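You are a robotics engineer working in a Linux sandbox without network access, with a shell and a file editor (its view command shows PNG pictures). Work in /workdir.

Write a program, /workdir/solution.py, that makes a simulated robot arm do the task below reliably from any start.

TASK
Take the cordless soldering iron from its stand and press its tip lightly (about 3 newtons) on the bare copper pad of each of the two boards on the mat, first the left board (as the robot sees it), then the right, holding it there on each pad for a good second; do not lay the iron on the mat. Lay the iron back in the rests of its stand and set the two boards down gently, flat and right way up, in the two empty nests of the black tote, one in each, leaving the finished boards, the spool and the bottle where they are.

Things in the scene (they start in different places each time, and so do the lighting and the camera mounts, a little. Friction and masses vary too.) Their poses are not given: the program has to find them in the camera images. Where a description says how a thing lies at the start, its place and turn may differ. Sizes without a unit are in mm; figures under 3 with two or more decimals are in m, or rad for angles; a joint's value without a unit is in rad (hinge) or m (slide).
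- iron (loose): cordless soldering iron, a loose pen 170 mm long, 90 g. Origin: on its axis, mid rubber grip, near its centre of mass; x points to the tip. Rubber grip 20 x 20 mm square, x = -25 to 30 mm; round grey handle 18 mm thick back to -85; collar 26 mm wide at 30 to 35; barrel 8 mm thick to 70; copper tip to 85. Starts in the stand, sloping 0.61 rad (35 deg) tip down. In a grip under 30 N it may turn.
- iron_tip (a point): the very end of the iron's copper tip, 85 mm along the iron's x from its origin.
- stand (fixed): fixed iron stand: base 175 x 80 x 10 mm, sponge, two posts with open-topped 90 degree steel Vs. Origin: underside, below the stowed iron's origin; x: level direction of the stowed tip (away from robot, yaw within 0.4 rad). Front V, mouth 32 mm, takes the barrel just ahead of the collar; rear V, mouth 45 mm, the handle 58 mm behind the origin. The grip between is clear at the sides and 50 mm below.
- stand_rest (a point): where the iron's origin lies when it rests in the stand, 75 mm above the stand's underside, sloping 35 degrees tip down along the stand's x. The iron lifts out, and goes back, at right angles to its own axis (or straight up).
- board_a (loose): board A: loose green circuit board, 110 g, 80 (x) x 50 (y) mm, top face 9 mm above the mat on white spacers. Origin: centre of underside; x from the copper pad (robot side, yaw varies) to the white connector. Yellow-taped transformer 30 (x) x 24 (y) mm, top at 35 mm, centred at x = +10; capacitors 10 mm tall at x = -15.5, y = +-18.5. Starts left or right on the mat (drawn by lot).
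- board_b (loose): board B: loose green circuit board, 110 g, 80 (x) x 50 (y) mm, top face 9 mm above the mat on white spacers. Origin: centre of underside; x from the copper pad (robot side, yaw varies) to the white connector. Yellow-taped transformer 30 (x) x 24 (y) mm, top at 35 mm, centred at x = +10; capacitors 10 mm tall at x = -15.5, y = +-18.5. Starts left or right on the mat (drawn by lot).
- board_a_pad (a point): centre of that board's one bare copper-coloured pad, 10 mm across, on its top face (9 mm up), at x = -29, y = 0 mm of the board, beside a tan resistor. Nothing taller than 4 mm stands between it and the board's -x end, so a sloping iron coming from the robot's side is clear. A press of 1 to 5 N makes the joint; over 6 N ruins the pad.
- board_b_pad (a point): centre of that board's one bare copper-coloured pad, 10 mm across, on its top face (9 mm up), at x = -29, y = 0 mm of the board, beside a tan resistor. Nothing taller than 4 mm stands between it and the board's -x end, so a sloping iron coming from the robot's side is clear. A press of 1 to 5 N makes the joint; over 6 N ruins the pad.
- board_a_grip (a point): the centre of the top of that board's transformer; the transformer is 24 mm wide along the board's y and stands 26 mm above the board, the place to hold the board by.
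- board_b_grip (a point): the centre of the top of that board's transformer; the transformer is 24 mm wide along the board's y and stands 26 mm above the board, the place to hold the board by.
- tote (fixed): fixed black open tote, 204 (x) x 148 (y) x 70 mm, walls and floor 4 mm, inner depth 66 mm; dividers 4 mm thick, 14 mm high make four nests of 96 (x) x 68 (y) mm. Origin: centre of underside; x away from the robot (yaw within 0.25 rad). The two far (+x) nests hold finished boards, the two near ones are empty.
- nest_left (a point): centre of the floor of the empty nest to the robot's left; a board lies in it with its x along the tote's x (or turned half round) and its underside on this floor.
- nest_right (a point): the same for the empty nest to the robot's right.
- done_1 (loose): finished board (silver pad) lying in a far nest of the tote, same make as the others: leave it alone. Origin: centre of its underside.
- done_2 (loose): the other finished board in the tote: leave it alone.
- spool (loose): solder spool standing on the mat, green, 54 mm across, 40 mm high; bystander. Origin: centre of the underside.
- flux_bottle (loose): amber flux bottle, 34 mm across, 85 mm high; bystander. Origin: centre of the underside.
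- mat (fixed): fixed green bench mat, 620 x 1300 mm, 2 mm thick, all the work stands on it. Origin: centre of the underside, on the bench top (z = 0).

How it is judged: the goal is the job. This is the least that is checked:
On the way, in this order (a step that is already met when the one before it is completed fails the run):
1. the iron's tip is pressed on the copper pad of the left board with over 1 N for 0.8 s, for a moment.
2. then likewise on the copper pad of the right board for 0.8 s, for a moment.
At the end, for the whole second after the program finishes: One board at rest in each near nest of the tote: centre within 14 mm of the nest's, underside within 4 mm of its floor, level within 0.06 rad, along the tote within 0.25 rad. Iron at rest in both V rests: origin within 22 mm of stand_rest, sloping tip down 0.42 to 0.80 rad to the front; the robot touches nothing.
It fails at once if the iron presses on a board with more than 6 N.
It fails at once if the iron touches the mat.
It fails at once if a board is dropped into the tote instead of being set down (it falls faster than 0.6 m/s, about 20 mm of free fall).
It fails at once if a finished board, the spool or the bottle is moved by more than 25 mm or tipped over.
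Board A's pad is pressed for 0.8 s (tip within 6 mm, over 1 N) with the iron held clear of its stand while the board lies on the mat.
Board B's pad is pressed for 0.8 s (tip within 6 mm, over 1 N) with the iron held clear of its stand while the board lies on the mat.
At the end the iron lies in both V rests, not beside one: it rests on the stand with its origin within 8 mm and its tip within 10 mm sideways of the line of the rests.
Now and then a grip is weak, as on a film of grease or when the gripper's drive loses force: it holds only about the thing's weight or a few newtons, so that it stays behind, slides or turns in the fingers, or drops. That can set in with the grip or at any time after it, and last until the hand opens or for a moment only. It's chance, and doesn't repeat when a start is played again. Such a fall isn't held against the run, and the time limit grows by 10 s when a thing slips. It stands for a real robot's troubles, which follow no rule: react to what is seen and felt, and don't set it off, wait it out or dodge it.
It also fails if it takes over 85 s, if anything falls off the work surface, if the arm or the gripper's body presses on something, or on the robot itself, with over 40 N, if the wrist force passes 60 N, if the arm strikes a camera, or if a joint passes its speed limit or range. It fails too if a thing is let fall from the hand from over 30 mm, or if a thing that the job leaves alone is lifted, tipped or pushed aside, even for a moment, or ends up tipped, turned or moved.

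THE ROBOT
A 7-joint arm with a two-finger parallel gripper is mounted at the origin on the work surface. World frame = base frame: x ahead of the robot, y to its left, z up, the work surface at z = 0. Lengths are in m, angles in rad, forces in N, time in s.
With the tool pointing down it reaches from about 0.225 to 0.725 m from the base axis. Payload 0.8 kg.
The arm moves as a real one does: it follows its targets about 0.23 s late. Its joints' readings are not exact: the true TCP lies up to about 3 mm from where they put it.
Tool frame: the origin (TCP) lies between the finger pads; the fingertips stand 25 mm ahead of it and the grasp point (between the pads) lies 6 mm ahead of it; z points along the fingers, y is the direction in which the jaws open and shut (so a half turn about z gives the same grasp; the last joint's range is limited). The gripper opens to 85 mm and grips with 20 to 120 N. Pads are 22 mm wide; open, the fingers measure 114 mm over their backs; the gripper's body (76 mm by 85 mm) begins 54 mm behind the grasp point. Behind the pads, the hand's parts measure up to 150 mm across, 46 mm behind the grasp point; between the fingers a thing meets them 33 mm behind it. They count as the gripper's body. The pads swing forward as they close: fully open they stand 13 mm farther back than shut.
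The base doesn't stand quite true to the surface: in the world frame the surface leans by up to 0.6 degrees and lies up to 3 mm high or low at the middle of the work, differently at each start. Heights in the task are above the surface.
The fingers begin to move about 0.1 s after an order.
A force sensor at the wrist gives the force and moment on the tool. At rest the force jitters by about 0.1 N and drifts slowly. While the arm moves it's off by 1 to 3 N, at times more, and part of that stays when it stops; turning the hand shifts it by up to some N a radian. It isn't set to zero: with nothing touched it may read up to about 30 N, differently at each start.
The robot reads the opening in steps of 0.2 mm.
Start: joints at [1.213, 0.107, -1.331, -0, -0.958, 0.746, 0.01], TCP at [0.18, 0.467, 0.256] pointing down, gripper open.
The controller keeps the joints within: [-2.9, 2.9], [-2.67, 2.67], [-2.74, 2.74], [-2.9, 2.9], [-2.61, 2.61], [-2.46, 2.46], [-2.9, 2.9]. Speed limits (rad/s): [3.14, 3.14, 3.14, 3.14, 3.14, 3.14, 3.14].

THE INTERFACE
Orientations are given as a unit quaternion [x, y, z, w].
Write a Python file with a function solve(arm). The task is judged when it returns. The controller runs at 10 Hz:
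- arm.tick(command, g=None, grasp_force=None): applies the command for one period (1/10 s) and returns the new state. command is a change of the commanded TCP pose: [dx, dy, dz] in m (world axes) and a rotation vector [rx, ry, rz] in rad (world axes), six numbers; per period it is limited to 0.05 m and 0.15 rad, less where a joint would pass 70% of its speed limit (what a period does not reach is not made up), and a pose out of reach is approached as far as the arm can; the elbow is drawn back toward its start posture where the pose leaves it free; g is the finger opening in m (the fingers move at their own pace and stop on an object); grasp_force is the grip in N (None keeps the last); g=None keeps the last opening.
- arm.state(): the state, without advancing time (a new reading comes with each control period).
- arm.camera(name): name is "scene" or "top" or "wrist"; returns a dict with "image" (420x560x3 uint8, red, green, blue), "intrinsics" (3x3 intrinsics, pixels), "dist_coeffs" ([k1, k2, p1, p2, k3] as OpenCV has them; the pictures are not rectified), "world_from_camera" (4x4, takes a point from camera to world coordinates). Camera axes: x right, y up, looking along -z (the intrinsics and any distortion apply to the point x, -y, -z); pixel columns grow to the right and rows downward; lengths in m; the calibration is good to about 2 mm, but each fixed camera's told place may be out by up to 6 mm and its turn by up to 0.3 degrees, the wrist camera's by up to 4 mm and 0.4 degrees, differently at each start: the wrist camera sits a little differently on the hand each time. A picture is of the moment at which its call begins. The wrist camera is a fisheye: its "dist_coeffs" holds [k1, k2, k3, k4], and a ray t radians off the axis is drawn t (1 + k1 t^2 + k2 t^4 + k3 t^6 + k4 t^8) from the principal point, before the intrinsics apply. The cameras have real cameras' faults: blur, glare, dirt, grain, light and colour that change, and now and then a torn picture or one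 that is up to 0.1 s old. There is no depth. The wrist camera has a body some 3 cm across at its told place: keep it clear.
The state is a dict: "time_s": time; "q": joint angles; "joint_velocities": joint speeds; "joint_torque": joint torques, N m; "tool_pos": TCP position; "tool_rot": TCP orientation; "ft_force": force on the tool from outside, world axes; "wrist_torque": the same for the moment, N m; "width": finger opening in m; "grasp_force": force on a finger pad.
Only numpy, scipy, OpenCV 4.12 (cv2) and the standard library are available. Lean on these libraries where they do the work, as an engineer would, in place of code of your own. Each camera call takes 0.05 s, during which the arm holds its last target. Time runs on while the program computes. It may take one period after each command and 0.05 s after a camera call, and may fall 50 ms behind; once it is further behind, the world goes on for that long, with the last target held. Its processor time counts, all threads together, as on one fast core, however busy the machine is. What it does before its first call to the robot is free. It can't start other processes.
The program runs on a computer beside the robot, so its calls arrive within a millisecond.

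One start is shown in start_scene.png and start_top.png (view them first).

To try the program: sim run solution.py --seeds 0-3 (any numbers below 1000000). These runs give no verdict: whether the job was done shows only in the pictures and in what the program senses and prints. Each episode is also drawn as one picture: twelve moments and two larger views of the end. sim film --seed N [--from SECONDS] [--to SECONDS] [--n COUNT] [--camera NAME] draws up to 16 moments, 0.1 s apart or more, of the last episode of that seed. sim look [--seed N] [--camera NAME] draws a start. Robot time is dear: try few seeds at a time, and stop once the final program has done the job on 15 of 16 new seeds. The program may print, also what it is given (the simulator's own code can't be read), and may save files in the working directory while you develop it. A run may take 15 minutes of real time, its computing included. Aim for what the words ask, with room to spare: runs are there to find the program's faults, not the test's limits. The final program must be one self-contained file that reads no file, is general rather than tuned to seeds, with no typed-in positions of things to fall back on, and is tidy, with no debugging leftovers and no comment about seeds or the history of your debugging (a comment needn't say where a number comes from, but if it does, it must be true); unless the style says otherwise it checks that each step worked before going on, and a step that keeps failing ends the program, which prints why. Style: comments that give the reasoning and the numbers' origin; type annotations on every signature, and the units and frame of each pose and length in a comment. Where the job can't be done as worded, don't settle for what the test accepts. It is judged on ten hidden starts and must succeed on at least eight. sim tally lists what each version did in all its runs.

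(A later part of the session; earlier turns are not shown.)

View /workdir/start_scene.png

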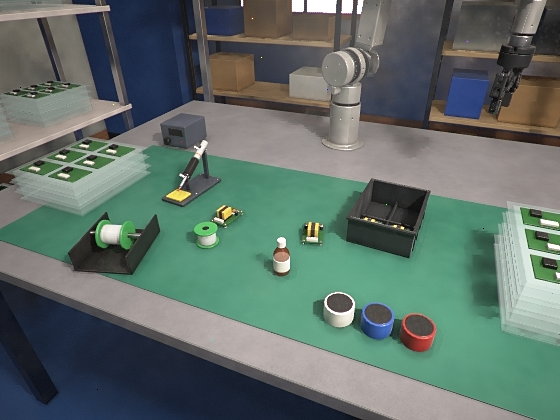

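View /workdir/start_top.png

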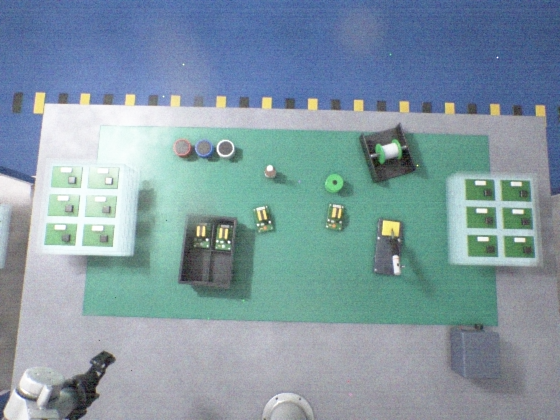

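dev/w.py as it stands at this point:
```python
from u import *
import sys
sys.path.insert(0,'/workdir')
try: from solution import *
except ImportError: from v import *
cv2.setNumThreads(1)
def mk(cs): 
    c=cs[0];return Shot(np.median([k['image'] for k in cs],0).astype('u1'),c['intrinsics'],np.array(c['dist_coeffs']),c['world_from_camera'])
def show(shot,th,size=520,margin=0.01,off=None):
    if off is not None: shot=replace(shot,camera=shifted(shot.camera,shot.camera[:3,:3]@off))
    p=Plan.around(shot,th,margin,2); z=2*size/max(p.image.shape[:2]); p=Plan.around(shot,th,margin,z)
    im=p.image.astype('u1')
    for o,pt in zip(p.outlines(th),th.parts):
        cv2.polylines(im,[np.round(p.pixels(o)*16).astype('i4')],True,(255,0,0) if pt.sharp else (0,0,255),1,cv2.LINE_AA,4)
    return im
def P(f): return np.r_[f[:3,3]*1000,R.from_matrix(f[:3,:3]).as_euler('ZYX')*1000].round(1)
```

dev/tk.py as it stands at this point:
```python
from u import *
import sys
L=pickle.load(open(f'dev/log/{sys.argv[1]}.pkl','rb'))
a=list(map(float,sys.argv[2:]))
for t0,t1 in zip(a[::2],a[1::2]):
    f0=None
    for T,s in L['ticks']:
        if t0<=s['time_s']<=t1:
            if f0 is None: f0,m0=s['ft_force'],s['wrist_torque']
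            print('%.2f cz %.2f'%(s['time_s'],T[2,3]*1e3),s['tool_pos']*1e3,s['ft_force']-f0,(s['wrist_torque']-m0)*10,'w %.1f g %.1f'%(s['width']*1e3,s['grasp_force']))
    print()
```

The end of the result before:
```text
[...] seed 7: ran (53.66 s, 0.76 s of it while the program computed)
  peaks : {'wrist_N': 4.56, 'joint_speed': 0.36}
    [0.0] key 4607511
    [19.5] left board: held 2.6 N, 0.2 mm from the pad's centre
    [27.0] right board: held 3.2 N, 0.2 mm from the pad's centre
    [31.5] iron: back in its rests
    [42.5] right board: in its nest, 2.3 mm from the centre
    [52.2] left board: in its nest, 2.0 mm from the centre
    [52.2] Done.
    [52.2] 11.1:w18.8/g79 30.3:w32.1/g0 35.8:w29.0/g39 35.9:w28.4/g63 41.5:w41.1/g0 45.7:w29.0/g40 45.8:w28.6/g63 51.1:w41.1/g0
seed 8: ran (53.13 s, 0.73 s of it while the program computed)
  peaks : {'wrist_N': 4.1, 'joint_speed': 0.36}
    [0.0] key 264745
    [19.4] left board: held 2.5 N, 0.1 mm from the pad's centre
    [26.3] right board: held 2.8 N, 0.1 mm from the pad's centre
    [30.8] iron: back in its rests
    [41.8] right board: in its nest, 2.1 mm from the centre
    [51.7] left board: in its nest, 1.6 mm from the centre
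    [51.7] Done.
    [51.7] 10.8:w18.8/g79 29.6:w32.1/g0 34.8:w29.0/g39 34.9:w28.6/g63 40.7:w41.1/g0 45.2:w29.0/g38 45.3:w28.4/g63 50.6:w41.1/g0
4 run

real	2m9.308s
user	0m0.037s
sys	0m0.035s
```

```bash
cd /workdir; cat > dev/f.py <<'E'
from w import *
L=pickle.load(open(f'dev/log/{sys.argv[1]}.pkl','rb'))
for n,p,f,ids,q,m in L['fits']:
    t=L['shots'][ids[-1]][1]['time_s']
    if float(sys.argv[2])<=t<=float(sys.argv[3]): print('%.1f'%t,n,ids,'%.2f'%q,P(f),(difference(p,f)*1000).round(1),m*1000 if abs(m).max()>1e-5 else '')
E
python3 dev/f.py 8811565 8 9.5;python3 dev/f.py 8811565 33 60; python3 dev/tk.py 8811565 35.0 36.2 39.2 40.4 41.8 43.3; python3 dev/f.py 3938919 8 9.5;python3 dev/f.py 3938919 33 45; python3 dev/tk.py 3938919 35.0 36.2 40.3 42.2;  python3 dev/tk.py 264745 16.4 18.6
```

```bash
cd /workdir; sim film --seed 6 --from 39.7 --to 40.2 --n 4 --camera wrist
```

```text
8.9 stand [4] 0.80 [ 540.9 -339.6    4.   221.4    0.9    1.3] [-0.2  0.   2.   1.2  1.1 71.4] 
8.9 stand [4] 0.81 [ 541.  -339.6    4.1  221.4    0.8    1.4] [ -0.1   0.    2.1   1.2   1.1 -28.6] 
8.9 stand [4] 0.80 [ 541.  -339.6    4.1  221.3    1.2    1.7] [-0.1  0.   2.1  1.4  1.6 21.3] 
8.9 right board [2, 3, 4] 0.70 [542.2 -39.3   6.1 248.8   0.4   0.3] [-1.3  1.   1.   0.1  0.2 -1.6] [-1.11 -1.01 -1.29]
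8.9 stand [3, 4] 0.61 [ 540.7 -338.8    5.6  222.3    2.4    2.9] [-0.3  0.9  1.5  1.1  1.9  0.9] [-1.11 -1.01 -1.29]
34.0 right board [15] 0.73 [546.5 -38.6   6.1 252.6   0.5   0.4] [ 3.   0.5 -0.  -0.1  0.   2.6] 
36.5 right board [16] 0.65 [546.5 -39.1  11.3 249.7   4.9  -6.5] [ 2.  -0.6 -2.6 -8.1 -2.  -3. ] 
38.9 right board [17] 0.76 [469.  324.9  99.8 -45.3   3.6  -2.8] [ 2.2 -0.7 -1.3 -3.2  1.5 -0.8] 
41.2 right board [18] 0.66 [470.  330.3  94.4 -54.4  -0.8  -2.6] [ 2.  -1.1 -2.3 -4.8  1.6 -1.3] 
44.0 right board [19] 0.75 [470.  328.9   5.2 -60.9  23.6 -13.1] [  2.8  -2.1   1.  -12.6  24.6  -8. ] 
45.7 left board [20] 0.72 [442.9  97.    7.2  89.8   0.6  -0.4] [ 3.2  0.  -0.  -0.   0.   2.9] 
47.9 left board [21] 0.49 [440.8  97.4  13.6  89.7   4.5   2. ] [-0.1  0.8 -0.9  2.9 -0.  -0.4] 
47.9 left board [21] 0.57 [443.   98.   10.7  87.6   6.2  87.6] [  2.4  -2.   -4.  -11.6   0.4  -2.8] 
47.9 left board [21] 0.45 [ 438.2  127.7   23.2   91.6    2.3 1215.6] [ 0.1 -0.2 -0.8 16.4  1.2 -1.4] 
47.9 left board [21] 0.54 [ 437.7  127.1   33.2   93.1    2.5 1098.5] [-0.5  0.5  0.3 -0.6 -0.4  0.3] 
47.9 left board [21] 0.66 [443.2  97.1  12.   87.8   5.6   9. ] [ 2.4 -0.3 -1.6  6.8  1.6 -2. ] 
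47.9 left board [21] 0.66 [443.4  97.1  12.5  88.1   6.7   3.5] [ 2.5  0.5 -2.   4.3  2.2 -2.1] 
50.1 left board [22] 0.55 [462.7 252.6  97.8 -47.1   4.8  -6.3] [ 1.3 -0.5 -2.4 -5.6  1.4 -0.9] 
52.4 left board [23] 0.68 [466.6 258.8  92.3 -54.5  -1.1  -6.6] [ 2.3 -0.8 -2.7 -8.8  1.9 -1.6] 
55.6 left board [24] 0.86 [464.  258.5   6.8 -55.4  18.4  -4. ] [ 0.6 -0.6  2.7 -3.8 18.8 -2.7] 
35.08 cz 49.12 [555.26 -36.16  63.55] [0. 0. 0.] [0. 0. 0.] w 42.0 g 0.0
35.18 cz 49.12 [555.22 -36.12  55.14] [-0.34 -0.01 -0.1 ] [-0.06  0.08  0.06] w 42.0 g 0.0
35.28 cz 49.12 [556.59 -36.16  52.44] [-0.41 -0.07  0.42] [-0.07 -0.03  0.05] w 42.0 g 0.0
35.38 cz 49.12 [557.   -36.16  51.23] [-0.28 -0.06  0.28] [-0.16  0.01  0.02] w 42.0 g 0.0
35.48 cz 49.12 [556.8  -36.14  50.31] [-0.23 -0.08  0.31] [-0.11  0.06  0.02] w 42.0 g 0.0
35.58 cz 49.12 [556.75 -36.14  49.86] [-0.25 -0.08  0.19] [-0.07  0.03  0.1 ] w 42.0 g 0.0
35.68 cz 49.12 [556.33 -36.19  49.72] [-2.64 -0.13 14.12] [-1.1   1.84  0.01] w 29.0 g 37.6
35.78 cz 49.12 [557.84 -36.18  49.97] [ 0.71 -0.22  3.8 ] [-0.66  0.15  0.1 ] w 28.4 g 63.5
35.88 cz 49.12 [557.34 -36.18  49.97] [-0.28  0.01  2.98] [-0.06  1.4  -0.02] w 28.4 g 63.3
35.98 cz 50.62 [557.35 -36.19  49.98] [-0.34  0.08  3.12] [-0.12  1.4   0.04] w 28.4 g 63.4
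36.08 cz 59.12 [557.34 -36.18  49.97] [-0.13  0.05  3.19] [-0.18  1.09  0.03] w 28.4 g 63.4
36.18 cz 59.12 [555.02 -36.03  49.99] [-0.37 -0.19  0.58] [-0.25 -0.71 -0.06] w 28.4 g 63.1

39.28 cz 126.20 [478.8  328.94 143.78] [0. 0. 0.] [0. 0. 0.] w 28.4 g 62.9
39.38 cz 107.39 [480.54 330.54 138.89] [0.55 0.35 1.04] [ 0.46 -0.64  0.15] w 28.4 g 62.9
39.48 cz 88.59 [479.75 330.36 125.99] [1.05 0.43 0.9 ] [ 0.45 -0.32  0.01] w 28.4 g 62.9
39.58 cz 69.79 [478.61 329.74 108.59] [ 0.75  0.17 -0.15] [ 0.22 -0.23  0.02] w 28.4 g 62.9
39.68 cz 57.25 [478.55 329.85  90.98] [ 0.15  0.16 -0.72] [ 0.47 -0.54  0.06] w 28.4 g 62.9
39.78 cz 50.98 [478.01 329.56  74.57] [ 0.58  0.18 -0.79] [ 0.35 -0.36  0.15] w 28.4 g 62.9
39.88 cz 50.98 [477.67 329.37  62.41] [ 0.38  0.5  -0.74] [ 0.37 -0.36 -0.04] w 28.4 g 62.9
39.98 cz 50.98 [477.92 329.57  56.05] [ 0.81 -0.14 -0.72] [ 0.26 -0.31  0.  ] w 28.4 g 62.9
40.08 cz 50.98 [479.   330.29  55.31] [ 0.27 -0.19  3.42] [-0.91  2.22  0.26] w 28.4 g 63.3
40.18 cz 50.98 [479.15 330.44  55.14] [-0.5  -0.75  8.34] [-1.78  5.76  0.44] w 28.4 g 63.9
40.28 cz 50.98 [479.16 330.44  55.1 ] [-0.74 -1.    9.55] [-2.37  6.66  0.37] w 28.4 g 64.1
40.38 cz 55.10 [479.16 330.44  55.1 ] [-0.79 -1.06  9.76] [-2.53  6.89  0.38] w 28.4 g 64.1

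41.83 cz 69.79 [478.27 329.81 108.86] [0. 0. 0.] [0. 0. 0.] w 28.4 g 62.9
41.93 cz 57.25 [478.36 329.9   91.11] [-0.6   0.63 -0.51] [ 0.2  -0.24  0.  ] w 28.4 g 62.9
42.03 cz 50.98 [477.96 329.59  74.68] [-0.55 -0.   -0.57] [ 0.15 -0.11  0.03] w 28.4 g 62.9
42.13 cz 50.98 [477.6  329.37  62.44] [-0.66  0.16 -0.57] [ 0.14 -0.13 -0.06] w 28.4 g 62.9
42.23 cz 50.98 [477.88 329.54  56.05] [-0.51  0.18 -0.62] [ 0.06 -0.11 -0.12] w 28.4 g 62.9
42.33 cz 50.98 [478.99 330.28  55.3 ] [-0.6  -0.14  3.61] [-1.1   2.39  0.16] w 28.4 g 63.3
42.43 cz 50.98 [479.14 330.44  55.14] [-1.35 -0.57  8.28] [-2.12  5.85  0.45] w 28.4 g 63.9
42.53 cz 50.98 [479.16 330.43  55.1 ] [-1.64 -0.88  9.56] [-2.61  6.85  0.3 ] w 28.4 g 64.1
42.63 cz 50.22 [479.16 330.43  55.09] [-1.69 -0.99 10.05] [-2.88  7.21  0.23] w 28.4 g 64.1
42.73 cz 49.45 [479.16 330.44  55.08] [-1.92 -1.13 11.16] [-3.1   7.82  0.34] w 28.4 g 64.3
42.83 cz 55.08 [479.16 330.45  55.06] [-2.2  -1.17 12.1 ] [-3.44  8.5   0.27] w 28.4 g 64.4
42.93 cz 55.08 [479.17 330.44  55.07] [-2.17 -1.28 12.  ] [-3.3   8.44  0.32] w 28.4 g 64.4
43.03 cz 55.08 [478.62 330.11  52.15] [-0.12  0.39 -0.52] [-0.06 -0.13  0.04] w 41.1 g 0.0
43.13 cz 56.58 [479.74 330.8   53.9 ] [0.65 1.13 1.52] [ 0.68 -0.99  0.02] w 42.0 g 0.0
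43.23 cz 65.42 [477.93 329.62  53.52] [-0.47  0.74  0.42] [ 0.3  -0.2   0.07] w 42.0 g 0.0

8.7 stand [4] 0.87 [ 532.3 -228.4   -4.8  153.8    0.5    2.5] [ 0.3 -0.3 -6.8  2.4  0.8 53.8] 
8.7 stand [4] 0.84 [ 532.3 -228.4   -4.8  154.1    0.4    2.5] [  0.3  -0.3  -6.8   2.4   0.8 -45.9] 
8.7 stand [4] 0.83 [ 532.3 -228.4   -4.8  153.8    0.4    2.5] [ 0.3 -0.3 -6.8  2.5  0.8  3.8] 
8.7 right board [2, 3, 4] 0.52 [523.3 -42.   -0.3 336.9   0.1  -0.2] [-1.  -0.8 -2.5 -0.1  0.2 -0.2] [ 0.84 -0.79 -0.03]
8.7 stand [3, 4] 0.66 [ 531.9 -229.3   -3.3  152.9    1.6    4.5] [-0.4 -0.9  1.6  1.8  1.4 -0.9] [ 0.84 -0.79 -0.03]
34.0 right board [15] 0.57 [524.5 -35.   -0.4 337.6   0.2  -0.3] [  0.1   5.5  -0.   -0.   -0.  -10.3] 
36.4 right board [16] 0.40 [523.3 -36.3   3.7 335.3   2.3 -22.2] [  0.4  -1.5  -3.4 -22.   -8.5  -2.3] 
36.4 right board [16] 0.39 [525.8 -37.5   2.  335.6   2.9 -71.9] [ 1.9  0.5 -5.2 25.3  8.6 -2. ] 
36.4 right board [16] 0.34 [525.4 -38.8  -3.3 335.9   3.2 -69.9] [ 1.4 -0.8  1.4 27.1  9.6 -1.7] 
36.4 right board [16] 0.44 [525.6 -36.7  -0.5 330.7   1.4  -6.5] [ 2.3 -0.4 -4.2 15.2  4.3 -4.7] 
36.4 right board [16] 0.40 [ 525.1  -40.7   -5.5  337.5    3.4 -201.2] [-0.   0.4 -1.2 -2.5 -0.6  0.2] 
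36.4 right board [16] 0.44 [525.7 -36.3   0.2 333.6   2.3   0. ] [ 2.8 -1.5 -6.9 -1.  -1.3 -4.1] 
39.2 right board [17] 0.45 [514.1 288.9  98.1 -88.9   3.    9.3] [ 0.7  0.4 -2.4  9.2 -1.8 -2. ] 
39.2 right board [17] 0.27 [ 513.6  282.3   90.1  -90.6    3.4 -205.5] [ 0.8  0.4  1.1 -5.6 -0.1 -3.2] 
39.2 right board [17] 0.48 [514.  289.9  96.4 -88.2   3.6  96.8] [ 0.3 -2.  -4.3 -3.2 -0.  -1.5] 
39.2 right board [17] 0.41 [513.9 285.1  88.3 -87.4   4.2 -80.1] [ 0.8 -0.1 -0.3 19.8 -1.6 -0.4] 
39.2 right board [17] 0.49 [514.3 288.8  98.1 -89.2   3.    8. ] [ 0.9  0.3 -2.4  7.9 -1.7 -2.3] 
39.2 right board [17] 0.35 [516.  288.4  96.5 -92.4   3.4  22.7] [ 1.9 -0.5 -1.5 13.4 -0.9 -3.6] 
43.0 right board [18] 0.65 [ 520.9  293.1    5.5 -105.2    6.5   -0.6] [ 5.4 -0.  -1.3  0.6  7.4 -7.5] 
44.6 left board [19] 0.35 [ 602.5   79.3    2.6 -406.8    0.4    0.4] [ 2.9  1.1 -0.   0.  -0.  -9.3] 
44.6 left board [19] 0.80 [ 604.3   83.4    2.6 -394.7    0.3    0.3] [ 1.9  4.1 -0.  -0.1 -0.  12.1] 
44.6 left board [19] 0.78 [ 604.4   83.5    2.6 -393.3    0.4    0.3] [-0.3  0.2 -0.  -0.1 -0.   4.2] 
35.04 cz 42.61 [533.65 -32.78  66.06] [0. 0. 0.] [0. 0. 0.] w 42.0 g 0.0
35.14 cz 42.61 [533.46 -32.27  54.23] [ 0.27 -0.2   0.07] [ 0.09 -0.13  0.1 ] w 42.0 g 0.0
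35.24 cz 42.61 [533.64 -32.    47.85] [ 0.21 -0.66 -0.08] [-0.05  0.    0.1 ] w 42.0 g 0.0
35.34 cz 42.61 [534.42 -31.91  45.47] [ 0.27 -0.59  0.39] [-0.12 -0.07 -0.07] w 42.0 g 0.0
35.44 cz 42.61 [534.64 -31.86  44.37] [ 0.38 -0.45  0.56] [-0.09 -0.04  0.02] w 42.0 g 0.0
35.54 cz 42.61 [534.47 -31.83  43.63] [ 0.35 -0.5   0.55] [-0.07  0.08  0.04] w 42.0 g 0.0
35.64 cz 42.61 [534.37 -31.82  43.22] [ 0.22 -0.53  0.6 ] [-0.17  0.01  0.01] w 42.0 g 0.0
35.74 cz 42.61 [533.97 -31.86  43.11] [-1.33 -0.3  13.77] [-1.48  2.65  0.04] w 29.0 g 40.4
35.84 cz 42.61 [535.32 -31.77  43.35] [ 0.97 -0.57  2.9 ] [-0.22  0.15 -0.02] w 28.6 g 63.6
35.94 cz 42.61 [534.97 -31.83  43.32] [ 0.39 -0.48  2.72] [-0.13  0.89 -0.  ] w 28.6 g 63.6
36.04 cz 44.11 [534.97 -31.83  43.32] [ 0.44 -0.31  2.79] [-0.06  1.02  0.04] w 28.6 g 63.6
36.14 cz 52.61 [534.97 -31.83  43.31] [ 0.52 -0.41  2.84] [-0.14  0.91 -0.01] w 28.6 g 63.6

40.38 cz 53.52 [526.01 291.19  76.39] [0. 0. 0.] [0. 0. 0.] w 28.6 g 63.1
40.48 cz 53.52 [525.7  291.02  64.58] [ 0.05  0.5  -0.19] [-0.05  0.15  0.13] w 28.6 g 63.1
40.58 cz 53.52 [525.97 291.17  58.42] [ 0.27  0.41 -0.18] [-0.02  0.16  0.01] w 28.6 g 63.1
40.68 cz 53.52 [526.76 291.6   56.34] [0.67 0.82 0.4 ] [-0.07  0.02 -0.04] w 28.6 g 63.1
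40.78 cz 53.52 [526.99 291.74  55.39] [0.42 0.41 0.49] [-0.12  0.15  0.  ] w 28.6 g 63.1
40.88 cz 53.52 [526.79 291.64  54.59] [0.28 0.37 0.51] [-0.03  0.32  0.  ] w 28.6 g 63.1
40.98 cz 52.75 [526.71 291.58  54.15] [0.42 0.46 0.46] [-0.11  0.23 -0.01] w 28.6 g 63.1
41.08 cz 51.99 [526.69 291.58  53.71] [0.24 0.56 0.65] [-0.04  0.22 -0.05] w 28.6 g 63.1
41.18 cz 51.22 [526.58 291.5   52.92] [0.41 0.54 0.53] [-0.13  0.08 -0.05] w 28.6 g 63.1
41.28 cz 50.46 [526.5  291.46  52.12] [0.52 0.62 0.34] [-0.03  0.09 -0.1 ] w 28.6 g 63.1
41.38 cz 49.69 [526.47 291.46  51.33] [0.37 0.5  0.55] [0.01 0.08 0.02] w 28.6 g 63.1
41.48 cz 48.93 [526.47 291.44  50.58] [0.49 0.54 0.41] [-0.02  0.17 -0.  ] w 28.6 g 63.1
41.58 cz 48.17 [526.54 291.47  50.4 ] [0.18 0.16 2.46] [-0.51  1.62  0.04] w 28.6 g 63.4
41.68 cz 50.40 [526.56 291.48  50.33] [-0.14  0.1   4.54] [-0.86  3.39  0.07] w 28.6 g 63.7
41.78 cz 50.40 [526.56 291.48  50.32] [-0.24 -0.1   4.88] [-0.92  3.69  0.13] w 28.6 g 63.7
41.88 cz 50.40 [526.72 291.61  49.26] [0.13 0.51 1.29] [-0.12  0.28 -0.09] w 41.1 g 0.0
41.98 cz 51.90 [527.16 291.95  49.62] [0.77 0.77 1.47] [ 0.15 -0.1  -0.05] w 42.0 g 0.0
42.08 cz 58.11 [526.7  291.71  49.4 ] [0.61 0.75 1.28] [ 0.11 -0.16 -0.13] w 42.0 g 0.0
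42.18 cz 70.52 [524.5  290.45  50.16] [0.01 0.21 1.04] [-0.06  0.23  0.  ] w 42.0 g 0.0

16.43 cz 65.26 [478.03  15.83  66.62] [0. 0. 0.] [0. 0. 0.] w 18.8 g 78.0
16.53 cz 64.66 [478.03  15.83  66.01] [0.02 0.   0.18] [ 0.1   0.01 -0.03] w 18.8 g 78.0
16.63 cz 64.06 [478.02  15.83  65.4 ] [0.07 0.1  0.16] [-0.07  0.08 -0.02] w 18.8 g 78.0
16.73 cz 63.46 [478.03  15.83  64.81] [0.19 0.12 0.37] [0.09 0.03 0.05] w 18.8 g 78.0
16.83 cz 62.86 [478.19  15.83  64.4 ] [-0.09 -0.07  0.97] [-0.06 -0.1  -0.06] w 18.8 g 78.0
16.93 cz 64.00 [478.46  15.84  64.09] [-0.24  0.17  1.94] [-0.13 -0.33 -0.02] w 18.8 g 78.0
17.03 cz 63.94 [478.45  15.84  64.04] [-0.31  0.05  1.94] [-0.16 -0.41  0.04] w 18.8 g 78.1
17.13 cz 63.88 [478.45  15.84  64.02] [-0.23  0.07  2.04] [-0.19 -0.48 -0.06] w 18.8 g 78.1
17.23 cz 63.83 [478.43  15.84  64.  ] [-0.29  0.05  2.13] [-0.22 -0.55  0.01] w 18.8 g 78.1
17.33 cz 63.78 [478.42  15.84  63.98] [-0.23  0.04  2.2 ] [-0.15 -0.65  0.01] w 18.8 g 78.1
17.43 cz 63.73 [478.41  15.84  63.95] [-0.14  0.04  2.23] [-0.09 -0.77  0.01] w 18.8 g 78.1
17.53 cz 63.69 [478.4   15.84  63.92] [-0.23  0.08  2.23] [-0.07 -0.89 -0.02] w 18.8 g 78.1
17.63 cz 63.64 [478.38  15.84  63.9 ] [-0.14  0.07  2.33] [-0.1  -0.87 -0.01] w 18.8 g 78.1
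17.73 cz 63.60 [478.38  15.84  63.89] [-0.11  0.03  2.31] [-0.16 -1.03  0.02] w 18.8 g 78.1
17.83 cz 63.56 [478.37  15.84  63.87] [-0.14  0.07  2.39] [-0.12 -1.21  0.02] w 18.8 g 78.1
17.93 cz 63.53 [478.36  15.83  63.86] [-0.13 -0.02  2.5 ] [-0.09 -1.3   0.03] w 18.8 g 78.1
18.03 cz 63.49 [478.35  15.84  63.82] [-0.08  0.1   2.66] [-0.2  -1.44  0.04] w 18.8 g 78.1
18.13 cz 63.47 [478.34  15.84  63.75] [-0.13  0.05  2.94] [-0.14 -1.56  0.1 ] w 18.8 g 78.1
18.23 cz 63.46 [478.33  15.84  63.71] [-0.12  0.04  3.1 ] [-0.18 -1.65  0.05] w 18.8 g 78.2
18.33 cz 63.46 [478.3   15.84  63.68] [-0.1   0.23  3.25] [-0.16 -1.75 -0.  ] w 18.8 g 78.2
18.43 cz 63.47 [478.3   15.84  63.66] [0.01 0.06 3.22] [-0.1  -1.83  0.05] w 18.8 g 78.2
18.53 cz 63.47 [478.29  15.84  63.64] [-0.05  0.12  3.36] [-0.03 -2.    0.09] w 18.8 g 78.2
```

```text
picture: /workdir/pics/part_0_6.png
```

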